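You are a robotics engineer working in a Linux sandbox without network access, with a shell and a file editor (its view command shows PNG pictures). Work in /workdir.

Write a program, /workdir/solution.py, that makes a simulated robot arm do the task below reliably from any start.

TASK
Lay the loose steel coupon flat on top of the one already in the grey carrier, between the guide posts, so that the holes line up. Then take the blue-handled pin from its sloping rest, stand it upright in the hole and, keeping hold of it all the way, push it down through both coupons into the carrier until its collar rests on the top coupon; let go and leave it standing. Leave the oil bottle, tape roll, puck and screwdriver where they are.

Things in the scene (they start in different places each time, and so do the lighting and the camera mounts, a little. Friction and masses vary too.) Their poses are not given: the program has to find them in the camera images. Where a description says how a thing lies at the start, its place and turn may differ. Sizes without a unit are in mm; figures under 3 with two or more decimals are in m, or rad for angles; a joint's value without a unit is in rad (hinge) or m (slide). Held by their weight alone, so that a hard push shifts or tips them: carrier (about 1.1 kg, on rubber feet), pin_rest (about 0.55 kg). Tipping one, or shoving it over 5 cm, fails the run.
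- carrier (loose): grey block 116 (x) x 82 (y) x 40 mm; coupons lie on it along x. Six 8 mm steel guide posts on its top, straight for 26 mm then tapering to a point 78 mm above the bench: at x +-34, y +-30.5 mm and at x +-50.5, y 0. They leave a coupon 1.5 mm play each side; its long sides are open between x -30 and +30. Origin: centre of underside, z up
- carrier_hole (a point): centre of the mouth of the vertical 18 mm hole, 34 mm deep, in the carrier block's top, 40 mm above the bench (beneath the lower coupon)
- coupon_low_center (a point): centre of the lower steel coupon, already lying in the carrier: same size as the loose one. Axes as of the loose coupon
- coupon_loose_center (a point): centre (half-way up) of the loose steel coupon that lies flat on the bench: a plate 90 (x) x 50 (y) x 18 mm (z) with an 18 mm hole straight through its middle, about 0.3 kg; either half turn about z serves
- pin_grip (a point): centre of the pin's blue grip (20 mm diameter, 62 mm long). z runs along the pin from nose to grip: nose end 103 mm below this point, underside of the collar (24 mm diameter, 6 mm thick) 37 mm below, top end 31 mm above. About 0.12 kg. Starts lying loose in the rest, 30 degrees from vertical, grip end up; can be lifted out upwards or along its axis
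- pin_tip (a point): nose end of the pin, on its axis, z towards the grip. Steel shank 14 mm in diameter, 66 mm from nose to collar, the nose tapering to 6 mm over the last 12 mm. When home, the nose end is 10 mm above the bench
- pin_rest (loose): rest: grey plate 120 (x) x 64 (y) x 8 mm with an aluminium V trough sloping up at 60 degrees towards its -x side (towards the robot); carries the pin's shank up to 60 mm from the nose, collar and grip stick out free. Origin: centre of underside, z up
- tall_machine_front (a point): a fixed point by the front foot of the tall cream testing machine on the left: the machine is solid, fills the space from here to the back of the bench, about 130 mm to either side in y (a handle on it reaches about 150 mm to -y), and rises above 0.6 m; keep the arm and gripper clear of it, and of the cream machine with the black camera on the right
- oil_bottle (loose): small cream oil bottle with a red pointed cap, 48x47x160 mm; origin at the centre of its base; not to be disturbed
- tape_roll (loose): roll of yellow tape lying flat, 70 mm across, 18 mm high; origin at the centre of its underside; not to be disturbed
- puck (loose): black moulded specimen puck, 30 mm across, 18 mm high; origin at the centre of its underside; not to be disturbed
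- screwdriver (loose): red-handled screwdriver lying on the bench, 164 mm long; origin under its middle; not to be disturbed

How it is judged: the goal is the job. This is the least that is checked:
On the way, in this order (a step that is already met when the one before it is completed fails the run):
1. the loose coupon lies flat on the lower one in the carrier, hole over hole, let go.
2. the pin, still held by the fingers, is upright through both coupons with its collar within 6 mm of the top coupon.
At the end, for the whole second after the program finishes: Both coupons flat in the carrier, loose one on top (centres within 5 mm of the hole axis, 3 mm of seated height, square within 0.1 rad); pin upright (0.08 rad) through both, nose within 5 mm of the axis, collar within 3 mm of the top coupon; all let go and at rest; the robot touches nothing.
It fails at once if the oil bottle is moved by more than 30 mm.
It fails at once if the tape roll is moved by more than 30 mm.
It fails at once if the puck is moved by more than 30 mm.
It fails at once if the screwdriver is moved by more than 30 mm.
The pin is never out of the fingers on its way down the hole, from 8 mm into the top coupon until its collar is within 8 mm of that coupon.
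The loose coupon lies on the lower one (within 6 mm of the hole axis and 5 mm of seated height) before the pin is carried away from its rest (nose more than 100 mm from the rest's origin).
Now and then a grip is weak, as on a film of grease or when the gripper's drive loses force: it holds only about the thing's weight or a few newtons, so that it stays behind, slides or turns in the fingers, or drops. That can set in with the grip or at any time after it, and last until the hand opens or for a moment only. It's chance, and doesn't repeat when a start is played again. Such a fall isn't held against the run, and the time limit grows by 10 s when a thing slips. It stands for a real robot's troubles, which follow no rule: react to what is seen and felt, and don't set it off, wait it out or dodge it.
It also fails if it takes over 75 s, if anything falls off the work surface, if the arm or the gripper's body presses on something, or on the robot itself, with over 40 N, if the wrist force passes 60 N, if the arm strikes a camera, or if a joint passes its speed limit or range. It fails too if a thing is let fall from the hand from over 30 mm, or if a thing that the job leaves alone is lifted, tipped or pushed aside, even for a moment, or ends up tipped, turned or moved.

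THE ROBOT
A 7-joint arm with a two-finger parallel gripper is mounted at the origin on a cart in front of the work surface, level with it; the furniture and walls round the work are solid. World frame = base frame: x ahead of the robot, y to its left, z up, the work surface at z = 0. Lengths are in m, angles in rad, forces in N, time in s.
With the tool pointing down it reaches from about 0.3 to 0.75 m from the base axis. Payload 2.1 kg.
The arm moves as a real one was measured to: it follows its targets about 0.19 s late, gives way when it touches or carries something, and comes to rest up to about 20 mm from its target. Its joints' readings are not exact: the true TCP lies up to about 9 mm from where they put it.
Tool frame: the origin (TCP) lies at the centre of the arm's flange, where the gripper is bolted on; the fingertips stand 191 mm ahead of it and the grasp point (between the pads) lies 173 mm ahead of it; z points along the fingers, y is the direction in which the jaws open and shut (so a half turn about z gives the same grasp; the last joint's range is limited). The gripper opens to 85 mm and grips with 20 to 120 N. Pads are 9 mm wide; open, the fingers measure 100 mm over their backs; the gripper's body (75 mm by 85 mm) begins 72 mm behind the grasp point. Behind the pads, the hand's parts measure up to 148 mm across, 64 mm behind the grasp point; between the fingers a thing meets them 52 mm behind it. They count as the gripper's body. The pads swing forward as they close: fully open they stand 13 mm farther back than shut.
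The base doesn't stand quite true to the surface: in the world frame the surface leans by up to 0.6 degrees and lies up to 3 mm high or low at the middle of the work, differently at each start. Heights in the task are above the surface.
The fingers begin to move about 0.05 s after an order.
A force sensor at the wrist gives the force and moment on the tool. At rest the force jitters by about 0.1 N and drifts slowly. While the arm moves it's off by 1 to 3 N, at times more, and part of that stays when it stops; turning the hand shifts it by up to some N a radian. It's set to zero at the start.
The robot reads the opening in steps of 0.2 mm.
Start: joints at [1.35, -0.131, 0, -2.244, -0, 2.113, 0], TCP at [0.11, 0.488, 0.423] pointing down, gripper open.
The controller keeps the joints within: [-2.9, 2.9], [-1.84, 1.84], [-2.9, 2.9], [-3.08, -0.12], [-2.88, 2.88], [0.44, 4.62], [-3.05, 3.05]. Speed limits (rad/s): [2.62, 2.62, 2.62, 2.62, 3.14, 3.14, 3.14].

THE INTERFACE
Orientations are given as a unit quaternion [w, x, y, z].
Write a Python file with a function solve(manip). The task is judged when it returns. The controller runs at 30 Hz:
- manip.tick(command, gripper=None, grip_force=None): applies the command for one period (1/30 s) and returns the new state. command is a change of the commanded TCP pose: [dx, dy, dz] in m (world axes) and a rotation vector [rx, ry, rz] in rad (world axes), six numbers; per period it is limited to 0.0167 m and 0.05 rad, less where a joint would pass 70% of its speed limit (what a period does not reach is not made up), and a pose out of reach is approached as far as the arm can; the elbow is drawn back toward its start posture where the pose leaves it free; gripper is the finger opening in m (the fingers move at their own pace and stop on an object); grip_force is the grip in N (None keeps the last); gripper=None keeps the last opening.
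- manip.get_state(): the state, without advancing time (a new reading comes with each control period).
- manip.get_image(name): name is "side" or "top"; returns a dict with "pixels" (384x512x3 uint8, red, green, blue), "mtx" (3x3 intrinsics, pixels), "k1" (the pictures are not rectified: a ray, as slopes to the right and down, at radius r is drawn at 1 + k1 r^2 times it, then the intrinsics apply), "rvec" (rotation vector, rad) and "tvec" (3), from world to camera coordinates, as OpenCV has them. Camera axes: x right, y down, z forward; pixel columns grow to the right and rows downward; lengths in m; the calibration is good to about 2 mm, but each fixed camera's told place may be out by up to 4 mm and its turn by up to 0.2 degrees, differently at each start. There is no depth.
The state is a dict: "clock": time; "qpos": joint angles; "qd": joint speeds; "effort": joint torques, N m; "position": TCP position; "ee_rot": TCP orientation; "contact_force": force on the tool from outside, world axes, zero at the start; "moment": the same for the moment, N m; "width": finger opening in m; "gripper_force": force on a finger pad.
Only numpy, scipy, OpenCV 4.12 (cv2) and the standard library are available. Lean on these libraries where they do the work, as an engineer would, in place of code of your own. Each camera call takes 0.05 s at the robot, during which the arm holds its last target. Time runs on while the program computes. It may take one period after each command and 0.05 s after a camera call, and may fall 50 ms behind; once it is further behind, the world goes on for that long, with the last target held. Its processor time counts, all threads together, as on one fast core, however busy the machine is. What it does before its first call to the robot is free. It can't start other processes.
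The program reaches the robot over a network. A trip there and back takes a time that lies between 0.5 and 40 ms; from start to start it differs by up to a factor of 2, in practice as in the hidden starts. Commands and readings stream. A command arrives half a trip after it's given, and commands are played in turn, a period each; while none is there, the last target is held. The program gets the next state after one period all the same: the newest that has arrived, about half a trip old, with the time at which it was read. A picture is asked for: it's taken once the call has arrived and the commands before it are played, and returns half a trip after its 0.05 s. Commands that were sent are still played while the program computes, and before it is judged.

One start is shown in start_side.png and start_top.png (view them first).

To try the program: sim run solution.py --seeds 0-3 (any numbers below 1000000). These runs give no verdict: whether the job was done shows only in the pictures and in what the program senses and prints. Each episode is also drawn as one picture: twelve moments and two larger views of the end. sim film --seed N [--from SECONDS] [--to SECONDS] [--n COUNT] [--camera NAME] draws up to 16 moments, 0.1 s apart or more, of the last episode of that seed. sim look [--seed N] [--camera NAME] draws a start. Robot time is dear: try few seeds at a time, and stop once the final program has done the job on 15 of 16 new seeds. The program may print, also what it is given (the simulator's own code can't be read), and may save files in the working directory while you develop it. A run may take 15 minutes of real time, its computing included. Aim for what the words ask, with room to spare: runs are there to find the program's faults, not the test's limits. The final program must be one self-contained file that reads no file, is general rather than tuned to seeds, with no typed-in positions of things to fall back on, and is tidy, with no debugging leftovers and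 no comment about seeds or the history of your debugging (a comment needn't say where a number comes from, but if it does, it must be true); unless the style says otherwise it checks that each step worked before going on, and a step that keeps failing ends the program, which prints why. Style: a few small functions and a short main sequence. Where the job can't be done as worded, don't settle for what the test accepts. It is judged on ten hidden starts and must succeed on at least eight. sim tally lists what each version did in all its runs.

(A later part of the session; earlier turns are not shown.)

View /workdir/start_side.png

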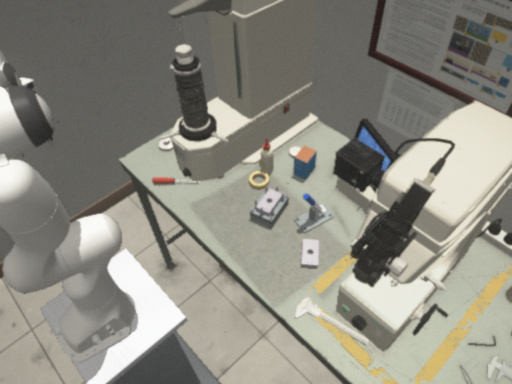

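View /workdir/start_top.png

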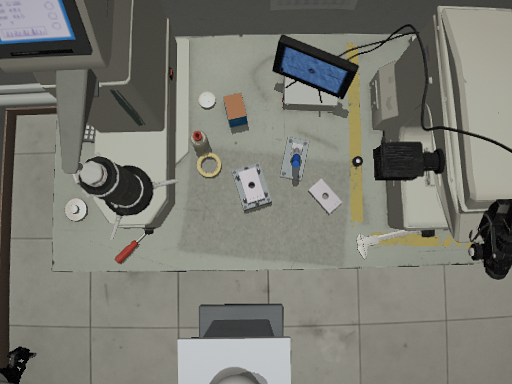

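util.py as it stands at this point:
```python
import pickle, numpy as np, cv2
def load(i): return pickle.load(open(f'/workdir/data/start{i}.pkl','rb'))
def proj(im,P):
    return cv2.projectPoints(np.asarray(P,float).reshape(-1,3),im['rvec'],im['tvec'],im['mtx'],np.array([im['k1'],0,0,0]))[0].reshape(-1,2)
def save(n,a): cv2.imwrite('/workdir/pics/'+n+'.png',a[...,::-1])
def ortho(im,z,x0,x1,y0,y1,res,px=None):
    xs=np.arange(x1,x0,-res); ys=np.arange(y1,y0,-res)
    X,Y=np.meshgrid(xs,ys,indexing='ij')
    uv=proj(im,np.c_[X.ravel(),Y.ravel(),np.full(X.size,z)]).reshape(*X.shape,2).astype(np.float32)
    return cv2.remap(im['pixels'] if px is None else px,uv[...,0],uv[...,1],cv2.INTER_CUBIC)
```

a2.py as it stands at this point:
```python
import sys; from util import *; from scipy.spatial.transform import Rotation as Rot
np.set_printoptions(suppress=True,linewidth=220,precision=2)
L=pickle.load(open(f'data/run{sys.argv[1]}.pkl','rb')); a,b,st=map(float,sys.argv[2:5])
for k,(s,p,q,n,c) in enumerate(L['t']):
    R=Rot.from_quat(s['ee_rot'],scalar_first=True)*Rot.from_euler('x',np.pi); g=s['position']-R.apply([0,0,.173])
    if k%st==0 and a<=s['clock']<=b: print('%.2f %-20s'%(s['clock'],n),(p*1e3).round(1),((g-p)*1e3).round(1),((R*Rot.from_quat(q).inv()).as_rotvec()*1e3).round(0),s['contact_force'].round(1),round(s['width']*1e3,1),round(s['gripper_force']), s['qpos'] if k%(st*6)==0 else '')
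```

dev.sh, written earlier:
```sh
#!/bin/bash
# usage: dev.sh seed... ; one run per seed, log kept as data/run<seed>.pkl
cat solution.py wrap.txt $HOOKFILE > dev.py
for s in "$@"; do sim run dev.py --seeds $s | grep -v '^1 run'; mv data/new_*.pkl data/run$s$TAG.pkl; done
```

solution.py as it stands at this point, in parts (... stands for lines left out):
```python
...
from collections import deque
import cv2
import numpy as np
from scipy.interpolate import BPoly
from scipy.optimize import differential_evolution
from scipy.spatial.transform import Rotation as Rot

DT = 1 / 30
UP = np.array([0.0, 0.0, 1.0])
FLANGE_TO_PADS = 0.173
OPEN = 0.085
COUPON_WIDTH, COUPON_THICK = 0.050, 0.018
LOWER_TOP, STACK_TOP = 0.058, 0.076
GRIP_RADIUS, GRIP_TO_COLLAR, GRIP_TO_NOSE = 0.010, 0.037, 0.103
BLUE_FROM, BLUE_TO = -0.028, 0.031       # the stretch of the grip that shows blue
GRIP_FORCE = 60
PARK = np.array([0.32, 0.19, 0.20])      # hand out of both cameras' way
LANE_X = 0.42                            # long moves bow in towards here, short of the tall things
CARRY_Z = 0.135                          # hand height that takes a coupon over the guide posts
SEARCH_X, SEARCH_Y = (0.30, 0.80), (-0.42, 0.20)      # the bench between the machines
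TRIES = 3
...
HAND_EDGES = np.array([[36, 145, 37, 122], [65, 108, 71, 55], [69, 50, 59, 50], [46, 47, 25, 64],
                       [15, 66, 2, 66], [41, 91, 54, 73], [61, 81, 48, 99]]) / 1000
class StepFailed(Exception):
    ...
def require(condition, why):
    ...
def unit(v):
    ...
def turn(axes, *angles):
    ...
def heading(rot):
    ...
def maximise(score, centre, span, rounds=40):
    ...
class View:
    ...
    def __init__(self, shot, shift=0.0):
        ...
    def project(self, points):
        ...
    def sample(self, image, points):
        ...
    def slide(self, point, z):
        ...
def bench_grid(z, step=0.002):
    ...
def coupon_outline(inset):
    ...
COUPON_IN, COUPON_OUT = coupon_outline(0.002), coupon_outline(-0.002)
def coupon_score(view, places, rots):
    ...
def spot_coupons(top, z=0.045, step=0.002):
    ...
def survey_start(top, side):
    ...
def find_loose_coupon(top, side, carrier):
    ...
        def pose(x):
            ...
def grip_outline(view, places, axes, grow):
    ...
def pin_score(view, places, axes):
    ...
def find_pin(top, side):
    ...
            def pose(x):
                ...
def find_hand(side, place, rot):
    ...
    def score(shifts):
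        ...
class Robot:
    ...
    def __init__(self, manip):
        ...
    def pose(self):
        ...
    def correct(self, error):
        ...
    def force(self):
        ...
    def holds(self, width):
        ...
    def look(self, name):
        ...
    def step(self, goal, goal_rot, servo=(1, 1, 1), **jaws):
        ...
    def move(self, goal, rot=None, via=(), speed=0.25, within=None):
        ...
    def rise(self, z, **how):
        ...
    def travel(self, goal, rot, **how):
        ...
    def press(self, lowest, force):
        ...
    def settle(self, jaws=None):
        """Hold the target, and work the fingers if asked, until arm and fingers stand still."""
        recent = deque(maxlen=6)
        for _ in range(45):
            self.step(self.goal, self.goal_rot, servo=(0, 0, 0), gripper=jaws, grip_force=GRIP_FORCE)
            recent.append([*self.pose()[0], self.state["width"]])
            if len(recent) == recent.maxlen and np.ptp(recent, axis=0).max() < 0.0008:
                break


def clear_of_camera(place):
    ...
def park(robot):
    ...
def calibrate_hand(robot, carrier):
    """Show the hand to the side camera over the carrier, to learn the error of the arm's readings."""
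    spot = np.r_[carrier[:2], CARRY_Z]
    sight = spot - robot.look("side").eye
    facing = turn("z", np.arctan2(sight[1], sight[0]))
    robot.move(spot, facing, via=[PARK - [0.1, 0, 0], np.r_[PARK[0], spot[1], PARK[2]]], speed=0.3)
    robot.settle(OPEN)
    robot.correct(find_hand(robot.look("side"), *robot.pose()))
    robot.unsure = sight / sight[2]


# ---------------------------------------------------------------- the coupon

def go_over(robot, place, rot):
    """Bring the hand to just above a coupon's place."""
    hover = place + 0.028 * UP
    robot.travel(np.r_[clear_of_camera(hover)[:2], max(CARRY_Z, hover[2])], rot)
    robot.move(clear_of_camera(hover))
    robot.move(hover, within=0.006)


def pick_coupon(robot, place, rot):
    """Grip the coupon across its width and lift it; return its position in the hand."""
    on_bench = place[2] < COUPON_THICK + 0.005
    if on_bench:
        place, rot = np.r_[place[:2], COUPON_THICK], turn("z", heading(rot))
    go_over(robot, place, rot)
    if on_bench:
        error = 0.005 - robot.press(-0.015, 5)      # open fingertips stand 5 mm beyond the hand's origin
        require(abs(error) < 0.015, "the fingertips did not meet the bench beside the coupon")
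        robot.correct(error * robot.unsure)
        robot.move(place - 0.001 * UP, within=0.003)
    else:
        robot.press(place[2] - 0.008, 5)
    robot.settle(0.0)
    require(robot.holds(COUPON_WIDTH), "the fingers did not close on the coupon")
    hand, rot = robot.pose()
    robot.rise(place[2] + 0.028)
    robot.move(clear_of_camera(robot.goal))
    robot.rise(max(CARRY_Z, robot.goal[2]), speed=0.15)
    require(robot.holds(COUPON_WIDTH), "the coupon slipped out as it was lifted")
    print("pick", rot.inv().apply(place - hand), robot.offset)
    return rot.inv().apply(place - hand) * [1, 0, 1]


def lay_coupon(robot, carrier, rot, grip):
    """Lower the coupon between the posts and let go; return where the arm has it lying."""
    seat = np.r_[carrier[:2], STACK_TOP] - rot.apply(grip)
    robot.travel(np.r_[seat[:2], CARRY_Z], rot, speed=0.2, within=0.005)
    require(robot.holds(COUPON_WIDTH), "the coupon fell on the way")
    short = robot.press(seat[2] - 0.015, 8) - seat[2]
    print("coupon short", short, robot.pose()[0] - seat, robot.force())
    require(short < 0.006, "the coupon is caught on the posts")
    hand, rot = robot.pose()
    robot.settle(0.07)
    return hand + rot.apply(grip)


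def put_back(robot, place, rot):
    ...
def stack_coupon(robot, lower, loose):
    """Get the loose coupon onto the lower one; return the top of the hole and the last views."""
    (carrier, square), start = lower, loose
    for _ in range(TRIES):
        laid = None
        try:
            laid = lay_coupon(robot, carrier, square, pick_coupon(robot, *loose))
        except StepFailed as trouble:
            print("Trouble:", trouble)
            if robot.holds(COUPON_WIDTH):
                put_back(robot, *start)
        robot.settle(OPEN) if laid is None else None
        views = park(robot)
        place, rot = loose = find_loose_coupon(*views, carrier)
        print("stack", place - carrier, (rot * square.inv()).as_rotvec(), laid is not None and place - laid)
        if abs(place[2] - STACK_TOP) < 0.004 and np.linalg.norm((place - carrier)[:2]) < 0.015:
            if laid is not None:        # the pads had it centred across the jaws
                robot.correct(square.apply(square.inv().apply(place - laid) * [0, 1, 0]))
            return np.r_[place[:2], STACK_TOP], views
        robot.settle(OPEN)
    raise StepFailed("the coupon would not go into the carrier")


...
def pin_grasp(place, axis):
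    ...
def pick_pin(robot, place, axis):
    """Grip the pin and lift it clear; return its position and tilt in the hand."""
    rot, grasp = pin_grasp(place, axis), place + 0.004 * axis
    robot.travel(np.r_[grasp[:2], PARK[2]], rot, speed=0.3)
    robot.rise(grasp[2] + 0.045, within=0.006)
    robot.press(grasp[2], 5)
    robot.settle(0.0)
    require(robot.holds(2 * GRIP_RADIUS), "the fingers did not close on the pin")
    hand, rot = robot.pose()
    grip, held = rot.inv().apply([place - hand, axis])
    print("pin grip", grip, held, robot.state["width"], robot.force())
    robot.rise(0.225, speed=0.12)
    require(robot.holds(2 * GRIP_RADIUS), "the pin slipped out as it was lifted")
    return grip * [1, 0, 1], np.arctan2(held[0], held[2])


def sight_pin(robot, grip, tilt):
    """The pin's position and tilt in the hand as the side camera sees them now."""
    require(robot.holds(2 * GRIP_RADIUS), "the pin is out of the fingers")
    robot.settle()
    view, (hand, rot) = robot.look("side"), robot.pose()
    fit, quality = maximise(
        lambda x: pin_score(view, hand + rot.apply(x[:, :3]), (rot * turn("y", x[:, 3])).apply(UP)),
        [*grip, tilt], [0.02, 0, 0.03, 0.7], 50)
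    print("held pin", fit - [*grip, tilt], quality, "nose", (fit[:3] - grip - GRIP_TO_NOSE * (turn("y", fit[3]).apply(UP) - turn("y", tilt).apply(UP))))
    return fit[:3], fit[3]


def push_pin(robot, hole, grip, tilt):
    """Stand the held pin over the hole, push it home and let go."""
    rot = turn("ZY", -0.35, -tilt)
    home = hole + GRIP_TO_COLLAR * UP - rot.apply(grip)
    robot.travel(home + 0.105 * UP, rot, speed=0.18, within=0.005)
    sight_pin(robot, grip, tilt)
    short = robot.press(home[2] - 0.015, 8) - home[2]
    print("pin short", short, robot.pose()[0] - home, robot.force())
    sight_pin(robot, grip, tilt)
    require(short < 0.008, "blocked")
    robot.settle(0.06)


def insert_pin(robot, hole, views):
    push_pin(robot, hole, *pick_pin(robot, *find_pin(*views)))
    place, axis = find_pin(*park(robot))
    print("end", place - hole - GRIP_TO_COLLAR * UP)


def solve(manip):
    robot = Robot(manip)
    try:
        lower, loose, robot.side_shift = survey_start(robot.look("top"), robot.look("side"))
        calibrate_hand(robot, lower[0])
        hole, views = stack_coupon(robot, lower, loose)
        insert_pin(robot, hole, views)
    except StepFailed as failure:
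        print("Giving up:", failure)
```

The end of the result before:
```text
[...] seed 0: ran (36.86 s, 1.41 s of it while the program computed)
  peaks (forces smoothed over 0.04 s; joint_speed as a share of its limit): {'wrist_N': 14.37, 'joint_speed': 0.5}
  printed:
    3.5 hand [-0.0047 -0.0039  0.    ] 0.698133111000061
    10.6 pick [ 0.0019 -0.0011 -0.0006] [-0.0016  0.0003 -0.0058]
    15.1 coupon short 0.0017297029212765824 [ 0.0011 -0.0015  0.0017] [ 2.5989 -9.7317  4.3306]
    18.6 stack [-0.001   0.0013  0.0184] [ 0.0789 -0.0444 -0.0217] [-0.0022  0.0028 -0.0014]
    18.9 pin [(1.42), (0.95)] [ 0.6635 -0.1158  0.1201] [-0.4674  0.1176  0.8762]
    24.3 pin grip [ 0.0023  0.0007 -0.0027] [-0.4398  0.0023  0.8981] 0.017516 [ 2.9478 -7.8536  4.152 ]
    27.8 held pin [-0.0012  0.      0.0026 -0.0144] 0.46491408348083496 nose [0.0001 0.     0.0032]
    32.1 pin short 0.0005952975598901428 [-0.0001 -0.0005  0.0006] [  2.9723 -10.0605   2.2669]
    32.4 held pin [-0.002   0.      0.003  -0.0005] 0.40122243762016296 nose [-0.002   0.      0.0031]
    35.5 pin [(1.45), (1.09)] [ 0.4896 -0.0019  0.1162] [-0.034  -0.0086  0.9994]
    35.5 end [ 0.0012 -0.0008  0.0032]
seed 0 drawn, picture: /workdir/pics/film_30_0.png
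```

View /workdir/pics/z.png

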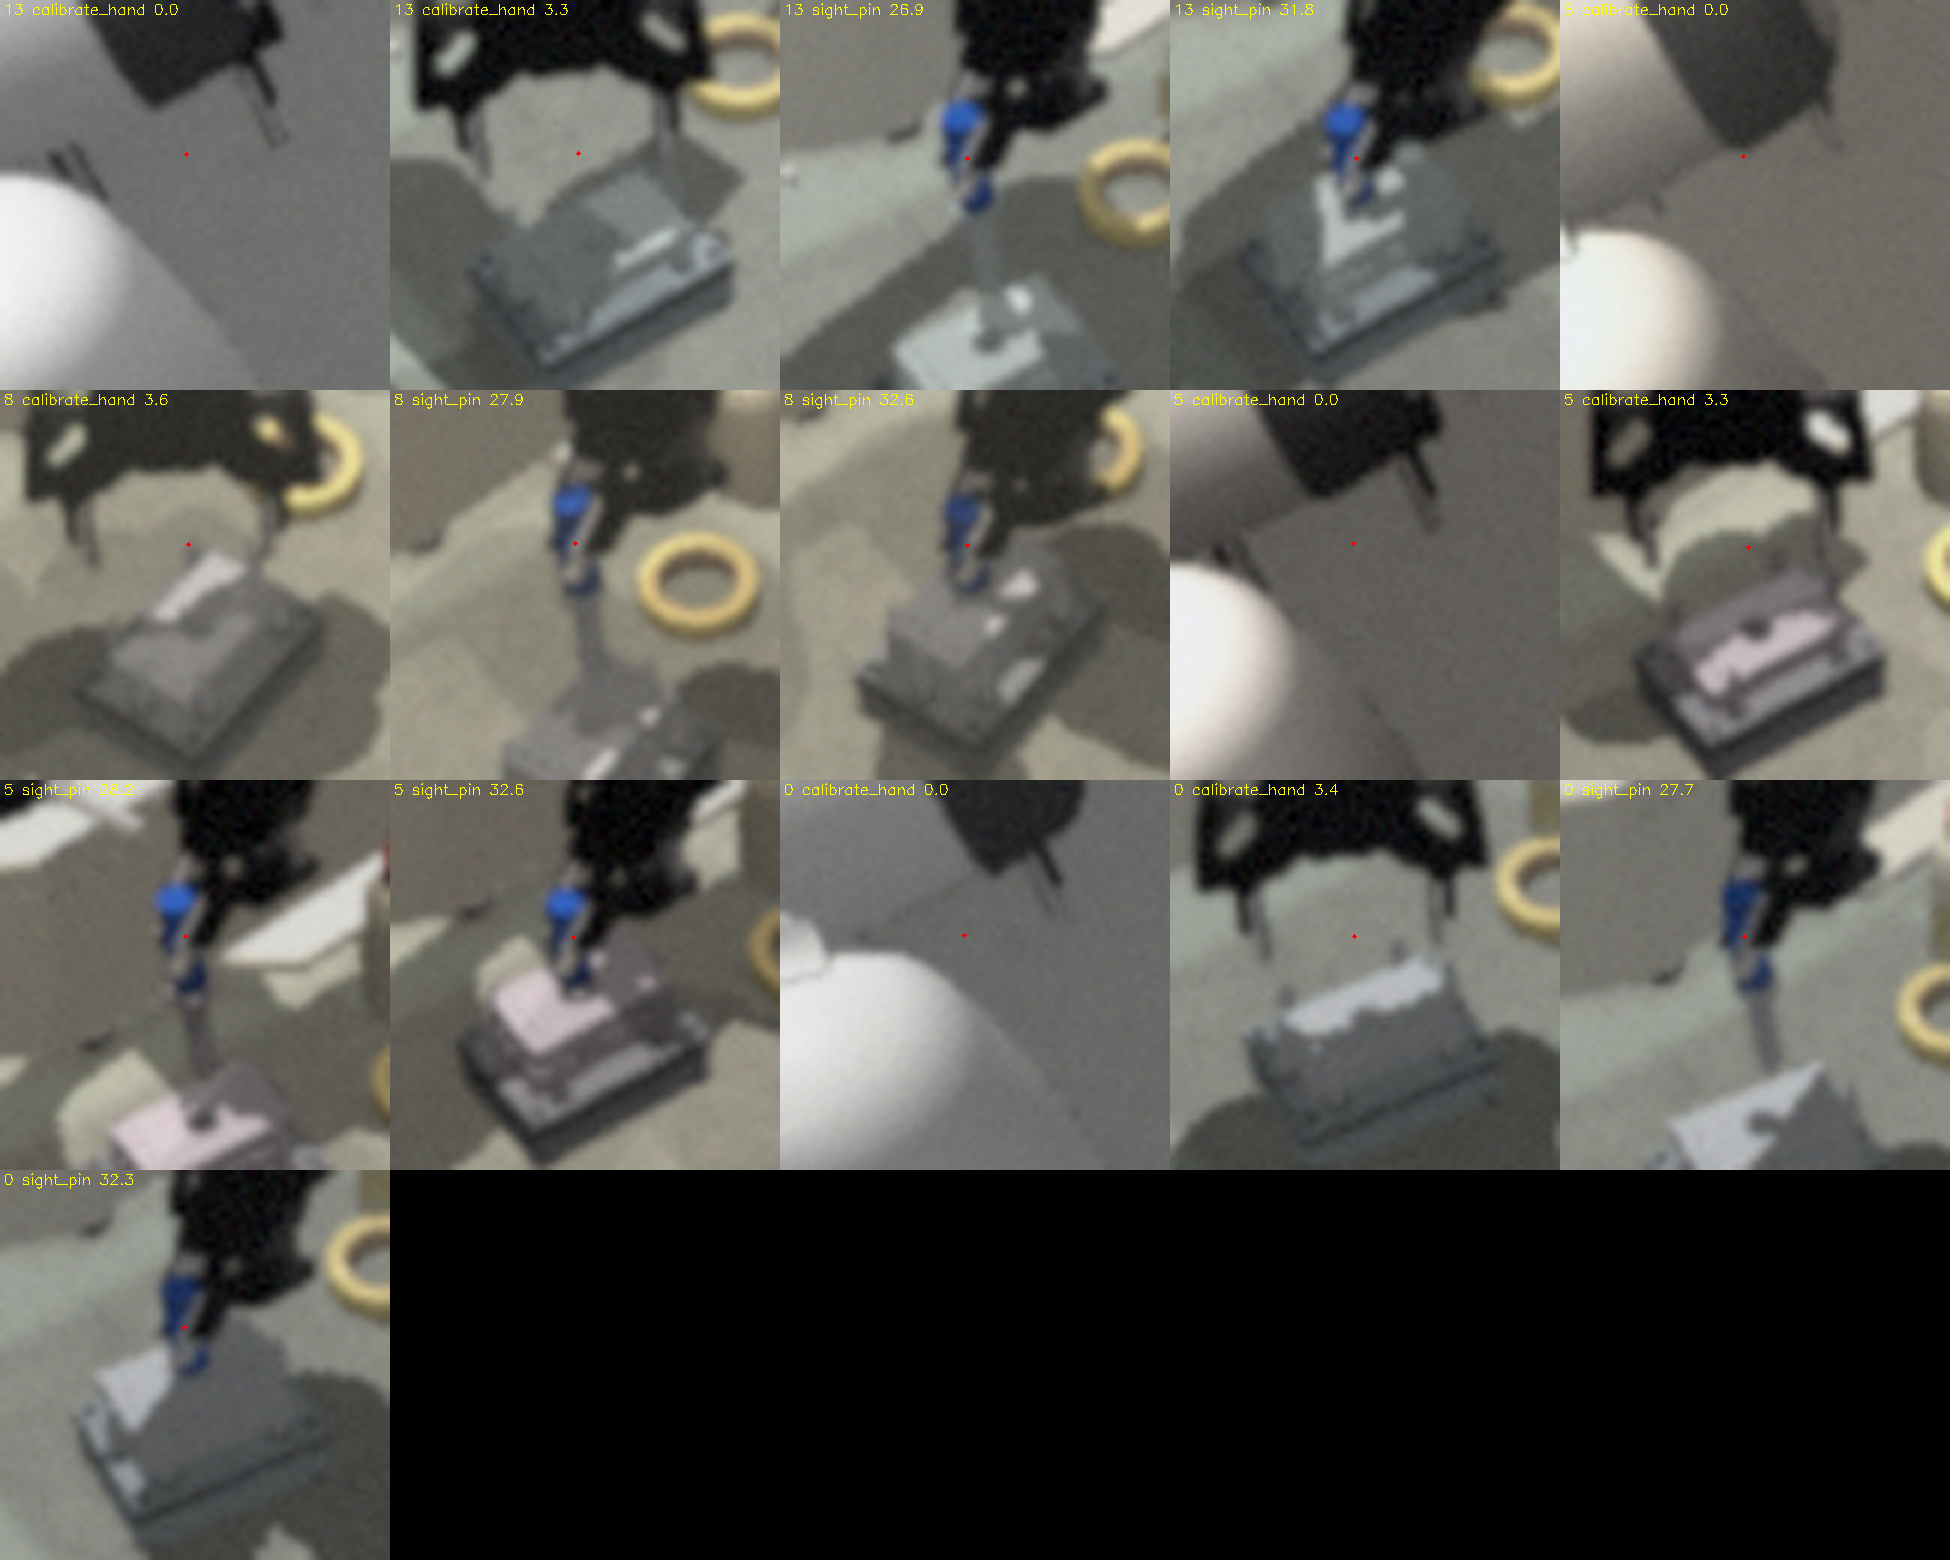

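```bash
cd /workdir; cat > a5.py <<'E'
import sys; from util import *; from solution import *
np.set_printoptions(suppress=True,linewidth=220,precision=1)
for a in sys.argv[1:]:
  L=pickle.load(open(f'data/run{a}.pkl','rb'))['t']
  for who,hs in (('press/lay_coupon',(30,20,15,10,5,0)),('press/push_pin',(76,66,55,40,25,10,0))):
    S=[t for t in L if t[3]==who]
    if not S: continue
    P=[];F=[];Q=[]
    for s,p,q,n,c in S:
        R=Rot.from_quat(s['ee_rot'],scalar_first=True)*turn('x',np.pi); g=s['position']-R.apply([0,0,.173]); e=(R*Rot.from_quat(q).inv()).as_rotvec()
        if 'pin' in who: g=g+np.cross(e,[0,0,-.1])
        P.append((g-[*S[0][1][:2],0])*1e3); F.append(s['contact_force']-S[0][0]['contact_force'])
    P=np.array(P);F=np.array(F)
    I=[np.argmax(P[:,2]-P[-1,2]<=h) for h in hs]
    print(a,who[6:],' | '.join('%s%s'%(P[i,:2],F[max(0,i-3):i+3].mean(0).round(0)) for i in I))
E
python3 a5.py 13 8 5 0; python3 a2.py 0 8 11.2 3;  python3 a2.py 0 21 25 3
```

```text
13 lay_coupon [ 1.8 -0.5][ 0.  0. -0.] | [-0.4 -0.1][ 0.  0. -1.] | [-0.6 -0.1][ 0.  0. -0.] | [ 0.1 -0.2][ 0.  0. -0.] | [ 0.7 -0.4][ 0.  0. -0.] | [ 2.3 -0.5][-1.  0.  5.]
13 push_pin [-0.9 -0.1][ 0. -0.  0.] | [-0.7 -0.3][ 0. -0.  0.] | [-0.7 -0.7][ 0. -1.  0.] | [-0.7 -0.9][-0. -1.  1.] | [-0.6 -1.3][ 0. -1.  0.] | [-0.3 -1.2][-0. -2.  0.] | [ 1.3 -1.4][-0. -4.  9.]
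8 lay_coupon [ 3.2 -0.4][-1.  1.  0.] | [ 0.1 -0. ][-0.  1.  0.] | [-0.5 -0. ][-0.  1.  0.] | [-0.1 -0.5][-0.  0.  0.] | [ 0.4 -0.8][-0.  0.  0.] | [ 0.6 -0.9][-1.  0.  4.]
8 push_pin [-0.3  0.2][-0. -0.  0.] | [-0.6  0.1][-0. -0.  0.] | [-0.7 -0. ][ 0. -0.  0.] | [-0.4 -0.4][ 0. -0.  0.] | [-0.3 -0.6][ 0. -0.  0.] | [-0.3 -0.6][0. 0. 0.] | [-0.3 -0.5][ 0. -1.  4.]
5 lay_coupon [ 0.8 -0.1][0. 0. 0.] | [3.  0.1][-0.  0.  0.] | [3.9 0.2][ 0.  0. -0.] | [3.7 0.2][-0.  0.  0.] | [2.6 0.1][ 0.  0. -0.] | [3.  0.1][-2.  0.  7.]
5 push_pin [-0.6 -0. ][0. 0. 0.] | [ 2.3 -0.1][-0. -0.  0.] | [ 0.4 -0.3][0. 0. 1.] | [-0.9 -0.6][0. 0. 1.] | [-0.7 -0.6][ 0. -0.  1.] | [-0.5 -0.3][-0. -0.  0.] | [-0.4 -0.4][-0. -1.  4.]
0 lay_coupon [ 3.4 -0.1][-0. -0. -0.] | [ 3.3 -0.1][-0. -0.  0.] | [ 1.7 -0.6][-0. -0. -0.] | [ 0.3 -1. ][ 0. -1.  0.] | [ 0.7 -1.7][ 0. -1.  0.] | [ 0.9 -1.5][-1. -2.  4.]
0 push_pin [-1.3  0. ][ 0. -1.  0.] | [-0.8 -0.2][ 0.  0. -0.] | [-1.5 -0.3][-0. -0.  0.] | [-1.6 -0.6][-0. -0.  0.] | [-1.2 -0.8][-1. -1.  1.] | [-0.8 -1. ][-1. -1.  1.] | [-0.6 -1.1][-1. -1.  4.]
8.08 move/pick_coupon     [ 430.4 -210.6   22.8] [ 5.  -3.2 -4.1] [ -4. -15.   2.] [ 5.4 -4.8  0.2] 85.0 0 
8.18 move/pick_coupon     [ 430.4 -210.6   22.8] [ 5.8 -3.4 -2.3] [ -5. -18.   5.] [ 5.2 -5.   0.1] 85.0 0 
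8.28 move/pick_coupon     [ 430.4 -210.6   22.8] [ 5.9 -3.1 -0.9] [ -5. -17.   8.] [ 5.4 -5.1 -0. ] 85.0 0 
8.38 move/pick_coupon     [ 430.4 -210.6   22.8] [ 5.4 -2.7 -0. ] [ -4. -16.  11.] [ 5.1 -5.2  0.4] 85.0 0 [-0.3   0.26 -0.14 -2.46  0.1   2.73 -0.71]
8.48 move/pick_coupon     [ 430.4 -210.6   22.8] [ 4.3 -2.1  0.4] [ -3. -14.  13.] [ 5.3 -5.3  0.4] 85.0 0 
8.58 move/pick_coupon     [ 430.4 -210.6   22.8] [ 2.8 -1.4  0.5] [ -2. -12.  15.] [ 5.4 -4.9 -0.2] 85.0 0 
8.68 settle/pick_coupon   [ 430.4 -210.6   22.8] [ 1.4 -0.9  0.5] [ -1. -11.  16.] [ 5.3 -5.3 -0.2] 85.0 0 
8.78 settle/pick_coupon   [ 430.4 -210.6   22.8] [ 0.3 -0.4  0.4] [  0. -10.  17.] [ 5.8 -5.  -0.2] 71.6 0 
8.88 settle/pick_coupon   [ 430.4 -210.6   22.8] [-0.2 -0.1  0.4] [ 1. -9. 18.] [ 5.3 -5.  -0.2] 56.6 0 
8.98 settle/pick_coupon   [ 430.4 -210.6   22.8] [-0.2 -0.6  2.4] [  1. -10.  19.] [ 5.4 -5.5 -1.9] 47.0 66 [-0.33  0.24 -0.12 -2.48  0.08  2.72 -0.71]
9.08 settle/pick_coupon   [ 430.4 -210.6   22.8] [-1.8  0.5  1.7] [ 3. -7. 20.] [ 4.7 -5.5 -2.9] 47.0 66 
9.18 settle/pick_coupon   [ 430.4 -210.6   22.8] [-2.1  0.8  1.6] [ 3. -7. 21.] [ 5.3 -5.2  0.8] 47.0 66 
9.28 move/rise            [ 430.4 -210.6   23.3] [-2.1  0.7  1.2] [ 4. -7. 21.] [ 5.2 -5.   0.9] 47.0 66 
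9.38 move/rise            [ 430.4 -210.6   28.6] [-2.1  0.7 -4.1] [ 4. -7. 22.] [ 5.3 -4.8  0.5] 47.0 66 
9.48 move/rise            [ 430.4 -210.6   37.3] [ -2.1   0.7 -12.8] [ 3. -7. 22.] [ 5.8 -5.3 -2.4] 47.0 66 
9.58 move/rise            [ 430.4 -210.6   46.1] [ -3.1   1.3 -21. ] [ 5. -3. 22.] [ 5.4 -5.1 -4.1] 47.0 66 [-0.34  0.24 -0.1  -2.48  0.07  2.72 -0.71]
9.68 move/rise            [ 430.4 -210.6   51.4] [ -4.2   2.1 -22.9] [ 7.  3. 20.] [ 5.6 -5.3 -4.2] 47.0 66 
9.78 move/rise            [ 430.4 -210.6   52.3] [ -4.    2.6 -16.7] [ 8.  4. 18.] [ 5.1 -4.9 -4. ] 47.0 66 
9.88 move/rise            [ 430.4 -210.6   58.4] [ -3.    2.5 -14.5] [ 8.  1. 17.] [ 5.  -5.3 -3.6] 47.0 66 
9.98 move/rise            [ 430.4 -210.6   70.1] [ -2.2   2.3 -19.1] [ 8. -1. 15.] [ 4.6 -4.5 -4.1] 47.0 66 
10.08 move/rise            [ 430.4 -210.6   85.3] [ -2.4   2.3 -27.4] [ 9. -0. 13.] [ 5.4 -4.5 -4.4] 47.0 66 
10.18 move/rise            [ 430.4 -210.6  101.9] [ -2.2   2.4 -34.3] [10.  2. 12.] [ 4.9 -4.2 -4.7] 47.0 66 [-0.35  0.13 -0.1  -2.48  0.04  2.6  -0.67]
10.28 move/rise            [ 430.4 -210.6  117.8] [ -1.2   2.2 -36.5] [12.  3. 11.] [ 4.6 -5.5 -4.6] 47.0 66 
10.38 move/rise            [ 430.4 -210.6  130.9] [  0.3   2.  -32.7] [14.  2. 11.] [ 5.2 -5.1 -4.5] 47.0 66 
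10.48 move/rise            [ 430.4 -210.6  139.1] [  1.5   1.7 -22.9] [15. -1. 11.] [ 6.1 -5.4 -3.1] 47.0 66 
10.58 move/travel          [ 430.3 -210.6  140.8] [ 2.   1.6 -8.7] [15. -5. 11.] [ 5.3 -5.4 -2.1] 47.0 66 
10.68 move/travel          [ 429.6 -210.   140.8] [2.5 1.  2.4] [14. -9. 24.] [ 6.  -5.3 -1.2] 47.0 66 
10.78 move/travel          [ 428.3 -205.9  140.8] [ 3.1 -3.2  7.1] [ 12. -11.  46.] [ 4.6 -5.6 -2.5] 47.0 66 [-0.37 -0.05 -0.09 -2.44  0.02  2.4  -0.65]
10.88 move/travel          [ 426.9 -194.3  140.8] [  3.9 -14.6   7.2] [ 12. -10.  68.] [ 5.2 -5.8 -2.7] 47.0 66 
10.98 move/travel          [ 426.3 -172.9  140.8] [  3.5 -32.6   5.2] [13. -5. 86.] [ 5.5 -6.9 -3.1] 47.0 66 
11.08 move/travel          [ 427.4 -142.4  140.8] [  1.3 -53.2   1.6] [16.  4. 99.] [ 5.3 -8.2 -4.6] 47.0 66 
11.18 move/travel          [ 431.1 -106.3  140.8] [ -2.6 -70.6  -1.6] [ 19.  13. 108.] [ 3.9 -7.6 -5.2] 47.0 66 
21.00 move/rise            [ 662.6 -117.6  186.8] [-4.6 -6.3 11.9] [-23. -14.  18.] [ 5.5 -8.3  1. ] 70.1 0 
21.10 move/rise            [ 662.6 -117.6  178.1] [-3.9 -5.2 15.2] [-21.  -8.  17.] [ 5.6 -7.8  0.8] 70.1 0 
21.20 move/rise            [ 662.6 -117.6  174.4] [-5.2 -4.3 12.3] [-17.   2.  16.] [ 5.6 -8.3  1.3] 70.1 0 
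21.30 move/rise            [ 662.6 -117.6  174.4] [-6.6 -3.5  5.6] [-14.  11.  15.] [ 5.  -7.2 -0.1] 70.1 0 
21.40 move/rise            [ 662.6 -117.6  174.4] [-7.4 -2.5  0.6] [-11.  18.  14.] [ 5.4 -7.5 -0.1] 70.1 0 [-0.04  0.41 -0.16 -1.73  0.07  2.17  0.03]
21.50 move/rise            [ 662.6 -117.6  174.4] [-7.3 -1.4 -1.4] [-9. 19. 12.] [ 5.2 -7.9 -0.3] 70.1 0 
21.60 move/rise            [ 662.6 -117.6  174.4] [-6.7 -0.3 -1.4] [-6. 18. 11.] [ 5.4 -7.9  0.2] 70.1 0 
21.70 move/rise            [ 662.6 -117.6  174.4] [-5.6  0.6 -0.5] [-4. 15.  9.] [ 4.9 -8.2  0.1] 70.1 0 
21.80 press/pick_pin       [ 662.6 -117.6  171.5] [-4.2  1.2  3.7] [-3. 12.  8.] [ 5.4 -7.8  0.4] 70.1 0 
21.90 press/pick_pin       [ 662.6 -117.6  168.7] [-3.1  1.4  7.3] [-1.  9.  6.] [ 5.1 -8.   0.8] 70.1 0 
22.00 press/pick_pin       [ 662.6 -117.6  166.2] [-2.2  1.4  9. ] [0. 7. 5.] [ 4.9 -7.8  1. ] 70.1 0 [-0.06  0.42 -0.13 -1.73  0.07  2.18  0.04]
22.10 press/pick_pin       [ 662.6 -117.6  163.8] [-1.5  1.2  9. ] [1. 6. 4.] [ 5.2 -8.3  1. ] 70.1 0 
22.20 press/pick_pin       [ 662.6 -117.6  161.3] [-0.7  0.9  8.3] [2. 5. 3.] [ 5.2 -7.9  0. ] 70.1 0 
22.30 press/pick_pin       [ 662.6 -117.6  158.5] [-0.   0.7  8. ] [3. 4. 2.] [ 5.4 -7.6  0.4] 70.1 0 
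22.40 press/pick_pin       [ 662.6 -117.6  155.8] [0.6 0.6 7.8] [4. 4. 1.] [ 5.  -7.7  0.4] 70.1 0 
22.50 press/pick_pin       [ 662.6 -117.6  153.1] [1.3 0.4 8.1] [5. 3. 1.] [ 5.1 -8.   0.6] 70.1 0 
22.60 press/pick_pin       [ 662.6 -117.6  150.4] [1.9 0.4 8.3] [ 6.  2. -0.] [ 4.6 -7.9  0.8] 70.1 0 [-0.09  0.45 -0.1  -1.73  0.07  2.21  0.05]
22.70 press/pick_pin       [ 662.6 -117.6  147.8] [2.5 0.3 8.6] [ 6.  1. -1.] [ 5.2 -7.9  0.7] 70.1 0 
22.80 press/pick_pin       [ 662.6 -117.6  145.1] [3.1 0.4 8.8] [ 7.  1. -1.] [ 5.2 -7.8  0.3] 70.1 0 
22.90 press/pick_pin       [ 662.6 -117.6  142.5] [3.6 0.3 9.1] [ 8.  0. -1.] [ 5.2 -7.7  0.6] 70.1 0 
23.00 press/pick_pin       [ 662.6 -117.6  139.7] [4.1 0.2 9.5] [ 8. -1. -2.] [ 4.8 -8.2  0.6] 70.1 0 
23.10 press/pick_pin       [ 662.6 -117.6  137.1] [4.5 0.2 9.7] [ 9. -1. -2.] [ 5.  -7.8  0.7] 70.1 0 
23.20 press/pick_pin       [ 662.6 -117.6  134.5] [4.4 0.2 9.6] [ 9. -1. -3.] [ 4.6 -7.8  0.6] 70.1 0 [-0.1   0.47 -0.09 -1.73  0.07  2.24  0.05]
23.30 press/pick_pin       [ 662.6 -117.6  131.9] [3.8 0.3 9.5] [10. -2. -3.] [ 5.3 -8.   0.9] 70.1 0 
23.40 press/pick_pin       [ 662.6 -117.6  129.4] [2.9 0.5 9.2] [10. -2. -3.] [ 5.3 -8.1  0.7] 70.1 0 
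23.50 press/pick_pin       [ 662.6 -117.6  127.5] [2.  0.5 8.6] [10. -2. -3.] [ 5.2 -7.5  0.2] 70.1 0 
23.60 press/pick_pin       [ 662.6 -117.6  125.9] [1.1 0.5 7.8] [ 9. -1. -3.] [ 5.7 -8.1  0.5] 70.1 0 
23.70 press/pick_pin       [ 662.6 -117.6  124.6] [0.4 0.4 7. ] [ 8. -1. -3.] [ 4.7 -8.1  0.7] 70.1 0 
23.80 settle/pick_pin      [ 662.6 -117.6  124.3] [-0.1  0.4  5.8] [ 7. -1. -2.] [ 5.6 -7.9  0.4] 70.1 0 [-0.11  0.48 -0.07 -1.76  0.07  2.28  0.05]
23.90 settle/pick_pin      [ 662.6 -117.6  124.3] [-0.5  0.3  4.6] [ 6. -0. -2.] [ 5.5 -7.9  0.2] 56.6 0 
24.00 settle/pick_pin      [ 662.6 -117.6  124.3] [-0.6  0.3  4.2] [ 6. -0. -2.] [ 5.1 -8.1  0.2] 41.5 0 
24.10 settle/pick_pin      [ 662.6 -117.6  124.3] [-0.5  0.4  4.1] [ 6. -1. -2.] [ 5.3 -8.1  0.3] 26.6 0 
24.20 settle/pick_pin      [ 662.6 -117.6  124.3] [-0.6 -0.6  4.3] [ 4. -1. -3.] [ 3.2 -7.7  3.4] 17.5 60 
24.30 settle/pick_pin      [ 662.6 -117.6  124.3] [-0.7 -0.5  4.2] [ 4. -0. -3.] [ 2.9 -7.9  4.2] 17.5 60 
24.40 move/rise            [ 662.6 -117.6  126. ] [-0.7 -0.5  2.5] [ 4. -0. -3.] [ 2.8 -8.   4.4] 17.5 60 [-0.12  0.48 -0.07 -1.76  0.06  2.28  0.06]
24.50 move/rise            [ 662.6 -117.6  133.9] [-0.7 -0.5 -5.5] [ 4. -0. -3.] [ 2.7 -8.1  4.5] 17.5 60 
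24.60 move/rise            [ 662.6 -117.6  146.8] [ -0.6  -0.5 -18.1] [ 4. -1. -3.] [ 4.9 -8.2  0.9] 17.5 59 
24.70 move/rise            [ 662.6 -117.6  162.9] [ -0.2  -0.3 -33.2] [ 3. -2. -2.] [ 4.7 -8.1 -1.9] 17.5 59 
24.80 move/rise            [ 662.6 -117.6  180.5] [  2.3   0.  -45.1] [  2. -10.  -1.] [ 4.4 -8.1 -2.1] 17.5 59 
24.90 move/rise            [ 662.6 -117.6  197.8] [  4.5   0.4 -49.5] [  1. -15.  -0.] [ 5.  -7.5 -2.3] 17.5 59 
25.00 move/rise            [ 662.6 -117.6  213.1] [  5.6   0.7 -45.8] [  2. -18.   0.] [ 4.3 -8.7 -1.9] 17.5 59 [-0.13  0.43 -0.06 -1.73  0.05  2.23  0.06]
```

```bash
cd /workdir; python3 - <<'E'
s=open('solution.py').read()
s=s.replace('''        """Hold the target, and work the fingers if asked, until arm and fingers stand still."""
        recent = deque(maxlen=6)
''','''        """Hold the target, and work the fingers if asked, until arm and fingers stand still.

        Returns the hand's last pose before the pads bore on anything.
        """
        recent, free_pose = deque(maxlen=6), self.pose()
''').replace('''            if len(recent) == recent.maxlen and np.ptp(recent, axis=0).max() < 0.0008:
                break
''','''            if self.state["gripper_force"] < 10:
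                free_pose = self.pose()
            if len(recent) == recent.maxlen and np.ptp(recent, axis=0).max() < 0.0008:
                break
        return free_pose
''')
s=s.replace('''    robot.settle(0.0)
    require(robot.holds(COUPON_WIDTH), "the fingers did not close on the coupon")
    hand, rot = robot.pose()
''','''    hand, rot = robot.settle(0.0)
    require(robot.holds(COUPON_WIDTH), "the fingers did not close on the coupon")
''')
s=s.replace('''    robot.settle(0.0)
    require(robot.holds(2 * GRIP_RADIUS), "the fingers did not close on the pin")
    hand, rot = robot.pose()
''','''    hand, rot = robot.settle(0.0)
    require(robot.holds(2 * GRIP_RADIUS), "the fingers did not close on the pin")
''')
s=s.replace('''    hand, rot = robot.pose()
    robot.settle(0.07)
''','''    hand, rot = robot.pose()
''').replace('''        robot.settle(OPEN) if laid is None else None
''','''        robot.settle(AJAR)
''').replace('''            return np.r_[place[:2], STACK_TOP], views
        robot.settle(OPEN)
''','''            return np.r_[place[:2], STACK_TOP], views
''').replace("OPEN = 0.085","OPEN, AJAR = 0.085, 0.070").replace('''    go_over(robot, place, rot)
    if on_bench:''','''    robot.settle(OPEN)
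    go_over(robot, place, rot)
    if on_bench:''')
a=s.index("def sight_pin"); b=s.index("def solve")
s=s[:a]+'''def sight_pin(robot, grip, tilt):
    """The pin's position and tilt in the hand, as the side camera sees them now."""
    robot.settle()
    require(robot.holds(2 * GRIP_RADIUS), "the pin is out of the fingers")
    view, (hand, rot) = robot.look("side"), robot.pose()

    def score(x):       # one view shows tilt poorly, so the known tilt is favoured
        seen = pin_score(view, hand + rot.apply(x[:, :3]), (rot * turn("y", x[:, 3])).apply(UP))
        return seen + 0.03 * np.exp(-((x[:, 3] - tilt) / 0.03) ** 2)
    fit, quality = maximise(score, [0, 0, 0, tilt], [0.025, 0, 0.04, 0.8], 50)
    print("held pin", fit - [*grip, tilt], quality)
    require(quality > 0.2, "the pin is not to be seen in the fingers")
    return fit[:3], fit[3]


def upright_over(home, grip, tilt):
    """The hand's pose that stands the held pin with its nose 4 cm above the hole."""
    rot = turn("ZY", -0.35, -tilt)
    return home + (GRIP_TO_NOSE - GRIP_TO_COLLAR + 0.04) * UP - rot.apply(grip), rot


def push_pin(robot, home, grip, tilt):
    """Carry the held pin to the hole and push it home, trying round the hole if it is blocked."""
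    robot.travel(*upright_over(home, grip, tilt), speed=0.18, within=0.005)
    for nudge in 0.005 * np.array([[0, 0, 0], [0, 0, 0], [0, 1, 0], [0, -1, 0], [1, 0, 0], [-1, 0, 0]]):
        for _ in range(TRIES):
            before = robot.goal, tilt
            grip, tilt = sight_pin(robot, grip, tilt)
            robot.move(*upright_over(home + nudge, grip, tilt), within=0.006)
            if np.linalg.norm(robot.goal - before[0]) < 0.012 and abs(tilt - before[1]) < 0.06:
                break
        expected = home[2] - robot.goal_rot.apply(grip)[2]
        short = robot.press(expected - 0.015, 8) - expected
        grip, tilt = sight_pin(robot, grip, tilt)
        hand, rot = robot.pose()
        print("pin short", short, hand + rot.apply(grip) - home)
        if np.linalg.norm(hand + rot.apply(grip) - home) < 0.012:
            return
        print("Trouble: the pin did not go home")
        robot.rise(upright_over(home, grip, tilt)[0][2], speed=0.1)
        robot.move(*upright_over(home, grip, tilt), within=0.005)
    raise StepFailed("the pin will not go down the hole")


def insert_pin(robot, hole, views):
    """Get the pin home, taking it up again if it gets away, and check that it stands."""
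    home, pin = hole + GRIP_TO_COLLAR * UP, find_pin(*views)
    for _ in range(TRIES):
        pushed = False
        try:
            push_pin(robot, home, *pick_pin(robot, *pin))
            pushed = True
        except StepFailed as trouble:
            if robot.holds(2 * GRIP_RADIUS):
                raise
            print("Trouble:", trouble)
        robot.settle(AJAR)
        place, axis = pin = find_pin(*park(robot))
        print("end", place - home)
        if pushed and np.linalg.norm(place - home) < 0.008 and axis[2] > 0.98:
            return
    raise StepFailed("the pin could not be got home")


'''+s[b:]
s=s.replace('''        insert_pin(robot, hole, views)
    except''','''        insert_pin(robot, hole, views)
        print("Done: the coupons are stacked and the pin is home.")
    except''')
open('solution.py','w').write(s)
E
./dev.sh 1 3 4 6 7 9 | sed 's/np.float64//g'; python3 a5.py 1 3 4 6 7 9
```

```text
seed 1: ran (36.23 s, 1.46 s of it while the program computed)
  peaks (forces smoothed over 0.04 s; joint_speed as a share of its limit): {'wrist_N': 13.5, 'joint_speed': 0.46}
  printed:
    3.6 hand [-0.0091  0.0026  0.    ] 0.6846773624420166
    11.0 pick [0.0004 0.0002 0.0004] [-0.0064  0.0061 -0.0053]
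    15.0 coupon short 0.001007631000250253 [ 0.0029 -0.0002  0.001 ] [-8.0227 -0.2644  7.1015]
    18.6 stack [0.0013 0.0001 0.0185] [ 0.0629  0.02   -0.0059] [-0.0016  0.0003 -0.0006]
    18.8 pin [(1.56), (0.98)] [ 0.5636 -0.1299  0.1208] [-0.4704  0.1432  0.8707]
    23.9 pin grip [ 0.0021 -0.0002 -0.0026] [-0.4507 -0.001   0.8927] 0.017365000000000002 [-8.69    1.7425  3.8486]
    27.0 held pin [-0.0015  0.      0.0021 -0.001 ] 0.5807668577388125
    31.7 held pin [-0.0009  0.     -0.0005  0.0027] 0.4723679477221113
    31.7 pin short 0.004229452611132056 [-0.0012  0.0004  0.0042]
    34.9 pin [(1.51), (0.99)] [ 0.5017 -0.0095  0.116 ] [-0.0364 -0.0335  0.9988]
    34.9 end [0.0004 0.0014 0.003 ]
    34.9 Done: the coupons are stacked and the pin is home.
seed 1 drawn, picture: /workdir/pics/film_31_1.png
seed 3: ran (35.57 s, 1.11 s of it while the program computed)
  peaks (forces smoothed over 0.04 s; joint_speed as a share of its limit): {'wrist_N': 12.39, 'joint_speed': 0.39}
  printed:
    3.2 hand [-0.0046 -0.003   0.    ] 0.7179290652275085
    10.9 pick [-0.0001  0.0001  0.0006] [-0.0044 -0.0027 -0.0005]
    15.4 coupon short 0.001296208070068916 [ 0.002  -0.0006  0.0013] [-0.9969 -1.8219  2.2388]
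    18.8 stack [0.0012 0.001  0.0169] [ 0.0678 -0.0093  0.0032] [-0.0008  0.0016 -0.0024]
    19.0 pin [(1.52), (1.02)] [ 0.5673 -0.0699  0.1225] [-0.4935 -0.1241  0.8609]
    23.6 pin grip [ 0.002  -0.0002 -0.0022] [-0.4679  0.0004  0.8838] 0.017365000000000002 [-0.1962 -1.5722  2.1249]
    26.5 held pin [-0.0022  0.      0.0011  0.0028] 0.5258699786851553
    31.2 held pin [ 0.0005  0.     -0.0011  0.005 ] 0.5065363709426399
    31.2 pin short 0.005060689325503909 [-0.     -0.0016  0.0038]
    34.3 pin [(1.35), (0.97)] [ 0.4397 -0.0159  0.1149] [-0.0387 -0.0515  0.9979]
    34.3 end [ 0.     -0.0002  0.0019]
    34.3 Done: the coupons are stacked and the pin is home.
seed 3 drawn, picture: /workdir/pics/film_32_3.png
seed 4: ran (36.23 s, 1.32 s of it while the program computed)
  peaks (forces smoothed over 0.04 s; joint_speed as a share of its limit): {'wrist_N': 11.52, 'joint_speed': 0.42}
  printed:
    3.2 hand [-0.0127 -0.0037  0.    ] 0.599939227104187
    10.4 pick [-0.0005 -0.0001  0.0002] [-0.0085  0.0021 -0.0083]
    14.9 coupon short 0.001067424912511647 [ 0.0015 -0.0007  0.0011] [-0.8322  4.106   2.9128]
    18.3 stack [0.0019 0.0004 0.0173] [ 0.0739 -0.0201 -0.0077] [ 0.0004  0.0011 -0.0018]
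    18.6 pin [(1.41), (1.0)] [ 0.6017 -0.1652  0.1216] [-0.4715  0.1729  0.8647]
    23.8 pin grip [ 0.0024 -0.0012 -0.002 ] [-0.463   0.0066  0.8863] 0.017516 [-0.9544  5.1643  4.2723]
    27.3 held pin [-0.0023  0.      0.002   0.0068] 0.4493090719595073
    31.9 held pin [-0.0005  0.     -0.0013 -0.0004] 0.394883989477814
    31.9 pin short 0.0049222623291518275 [-0.0019 -0.0002  0.004 ]
    34.9 pin [(1.29), (1.14)] [0.4759 0.0241 0.1154] [-0.0283 -0.0372  0.9989]
    34.9 end [-0.0003 -0.0002  0.0024]
    34.9 Done: the coupons are stacked and the pin is home.
seed 4 drawn, picture: /workdir/pics/film_33_4.png
seed 6: ran (38.38 s, 1.16 s of it while the program computed)
  peaks (forces smoothed over 0.04 s; joint_speed as a share of its limit): {'wrist_N': 10.64, 'joint_speed': 0.44}
  printed:
    3.7 hand [-0.0062 -0.005   0.    ] 0.6858556866645813
    12.2 pick [ 0.0008 -0.0003  0.0003] [-0.002   0.0002 -0.008 ]
    16.8 coupon short 0.0013086768043761715 [ 0.0017 -0.0003  0.0013] [ 1.0511 -4.4682  3.2291]
    20.5 stack [0.0003 0.0006 0.0181] [ 0.0746 -0.0402 -0.0024] [-0.0014  0.0009 -0.0012]
    20.6 pin [(1.37)] [ 0.6276 -0.1134  0.1203] [-0.4922  0.0141  0.8704]
    25.8 pin grip [ 0.0021 -0.0008 -0.0023] [-0.4484  0.0022  0.8938] 0.017365000000000002 [ 0.3723 -4.4074  3.6356]
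    29.0 held pin [-0.0025  0.      0.0023 -0.0028] 0.5786137378740749
    33.9 held pin [-0.0001  0.     -0.0003  0.0002] 0.4801491062157795
    33.9 pin short 0.004557648167102496 [-0.0002  0.0002  0.0043]
    37.0 pin [(1.36)] [ 0.4975 -0.052   0.116 ] [-0.0523 -0.0064  0.9986]
    37.0 end [0.0022 0.0006 0.003 ]
    37.0 Done: the coupons are stacked and the pin is home.
seed 6 drawn, picture: /workdir/pics/film_34_6.png
seed 7: ran (37.0 s, 1.36 s of it while the program computed)
  peaks (forces smoothed over 0.04 s; joint_speed as a share of its limit): {'wrist_N': 13.19, 'joint_speed': 0.52}
  printed:
    3.6 hand [-0.006  -0.0038  0.    ] 0.685764729976654
    10.9 pick [ 0.0005 -0.0003  0.0002] [-0.0038 -0.0009 -0.0039]
    15.5 coupon short 0.0036129811565871195 [ 0.001  -0.0032  0.0036] [-3.6877 -5.9765  5.6274]
    19.1 stack [-0.0012  0.0004  0.0187] [ 0.0869 -0.0306 -0.0153] [-0.0022  0.0036 -0.0029]
    19.4 pin [(1.49), (1.04)] [ 0.5729 -0.1712  0.1212] [-0.4899  0.0802  0.8681]
    24.5 pin grip [ 0.0021 -0.0008 -0.0023] [-0.4533  0.0038  0.8913] 0.017516 [-3.4534 -3.1083  4.176 ]
    27.9 held pin [-0.0025  0.      0.0029  0.0004] 0.5028108191969984
    32.5 held pin [ 0.      0.     -0.     -0.0044] 0.4862362631861024
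    32.5 pin short 0.00648603507792235 [-0.0002 -0.      0.0065]
    35.7 pin [(1.44), (1.04)] [ 0.5245 -0.0019  0.1154] [-0.0403 -0.0241  0.9989]
    35.7 end [0.0017 0.0004 0.0024]
    35.7 Done: the coupons are stacked and the pin is home.
seed 7 drawn, picture: /workdir/pics/film_35_7.png
seed 9: ran (39.66 s, 1.38 s of it while the program computed)
  peaks (forces smoothed over 0.04 s; joint_speed as a share of its limit): {'wrist_N': 10.98, 'joint_speed': 0.52}
  printed:
    3.9 hand [-0.002  -0.0026  0.    ] 0.6993750929832458
    12.8 pick [ 0.0008 -0.0002 -0.0004] [ 0.0016  0.0016 -0.0064]
    17.6 coupon short 0.00010558198106959404 [ 0.0034 -0.0011  0.0001] [-5.3393 -2.2018  5.8631]
    21.2 stack [0.0014 0.0013 0.0166] [ 0.0599 -0.0025  0.0061] [-0.002   0.0024 -0.0015]
    21.5 pin [(1.39), (0.91)] [ 0.6195 -0.1567  0.1192] [-0.4974 -0.0188  0.8673]
    26.6 pin grip [ 0.0017 -0.0011 -0.0024] [-0.4526  0.004   0.8917] 0.017214 [-4.1731 -2.116   2.3639]
    30.1 held pin [-0.0002  0.      0.0004  0.008 ] 0.5069881432452611
    34.9 held pin [-0.0016  0.      0.002  -0.0017] 0.4014194389295697
    34.9 pin short -0.0001075507421164218 [-0.0006  0.0001  0.0024]
    38.3 pin [(1.24), (0.91)] [ 0.5461 -0.047   0.1135] [-0.0349 -0.0102  0.9993]
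    38.3 end [0.0006 0.0002 0.0005]
    38.3 Done: the coupons are stacked and the pin is home.
seed 9 drawn, picture: /workdir/pics/film_36_9.png
1 lay_coupon [ 0.  -0.3][-0. -0. -0.] | [ 2.6 -0.2][-0. -0.  0.] | [ 3.5 -0.2][-0. -0.  0.] | [ 3.5 -0.4][-1.  0. -0.] | [ 3.  -0.5][-0.  0. -0.] | [ 2.9 -0.2][-4.  0. 10.]
1 push_pin [ 0.3 -0.4][ 0. -0.  0.] | [-0.2 -0.5][0. 0. 0.] | [-0.8 -0.4][-0.  0.  0.] | [-0.5 -0.1][0. 0. 0.] | [-0.9 -0.2][-0.  0.  0.] | [-0.8 -0.3][-1. -0.  0.] | [-0.8 -0.3][-0. -1.  4.]
3 lay_coupon [2.4 0.7][-1.  0.  0.] | [0.3 0.8][-0. -0.  0.] | [-0.2  0.5][-1. -0.  0.] | [-0.3 -0.3][-1. -1.  0.] | [-0.1 -0.8][-1. -1.  0.] | [ 2.  -0.6][-2. -0.  6.]
3 push_pin [1.2 0. ][0. 0. 0.] | [1.4 0.1][ 0. -0.  0.] | [-0.1 -1.2][ 0. -1.  0.] | [-0.2 -1.2][ 0. -1.  1.] | [-0.5 -2.3][ 0. -2.  1.] | [-0.3 -2.3][-0. -2.  1.] | [-0.3 -2.5][-0. -2.  5.]
4 lay_coupon [ 2.3 -0. ][-0.  1. -0.] | [-0.3 -0.1][-0.  1. -0.] | [-0.6 -0.2][-0.  1. -0.] | [-0.5 -0.2][-0.  0. -0.] | [-0.2 -0.4][-0. -0.  0.] | [ 1.5 -0.7][-2. -0.  6.]
4 push_pin [0.3 0.1][ 0. -0.  0.] | [-0.5 -0.1][ 0.  0. -0.] | [-0.8 -0.3][ 0.  0. -0.] | [-0.7 -0.3][ 0. -0.  0.] | [-1.9 -0.6][-0. -0. -0.] | [-1.8 -0.6][-1. -0.  0.] | [-1.7 -0.7][-1. -1.  4.]
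6 lay_coupon [ 1.6 -0.3][-0.  0. -0.] | [-0.4 -0. ][ 0.  0. -0.] | [-0.6 -0.1][-0.  0.  0.] | [-0.4 -0.1][0. 0. 0.] | [ 0.3 -0.1][ 0.  0. -0.] | [ 0.5 -0.2][-0.  0.  3.]
6 push_pin [ 1.2 -0.1][-0. -0.  0.] | [0.6 0. ][ 0. -0.  0.] | [-0.6  0.1][-0.  0.  0.] | [-0.5 -0. ][-0.  0.  0.] | [-0.2 -0.2][-0. -0.  1.] | [-0.1 -0.2][-0.  1. -0.] | [-0.3 -0.4][ 0. -0.  4.]
7 lay_coupon [-0.2 -0.2][-0. -0. -0.] | [ 2.8 -0.3][-1. -1.  1.] | [ 3.9 -2.7][-0. -2.  1.] | [ 2.6 -3.1][-0. -2.  1.] | [ 1.1 -3.4][-0. -2.  1.] | [ 0.8 -3.3][-3. -3.  7.]
7 push_pin [1.6 0.1][0. 0. 0.] | [ 2.  -0.1][-0. -0.  0.] | [-0.8  0.1][-0.  0.  0.] | [-1.  -0.1][0. 0. 0.] | [-0.6 -0.1][-0. -0. -0.] | [-0.6 -0.2][-0. -0.  0.] | [-0.6 -0.1][-0. -0.  3.]
9 lay_coupon [-0.2 -0.2][-1. -0. -0.] | [ 2.6 -0.3][-0. -0. -0.] | [ 3.5 -0.4][-0. -0. -0.] | [ 3.8 -0.6][-1. -1. -0.] | [ 3.3 -1.2][-0. -1.  0.] | [ 3.3 -1.1][-3. -1.  9.]
9 push_pin [-0.2  0.1][-0.  0.  0.] | [-0.6  0.2][0. 0. 0.] | [-0.5  0.1][-0. -0.  0.] | [-0.2 -0. ][ 0. -0.  0.] | [-0.8 -0.1][-1. -1.  0.] | [-0.6 -0.3][-1. -1.  1.] | [-0.4 -0.5][-0. -2.  4.]
```

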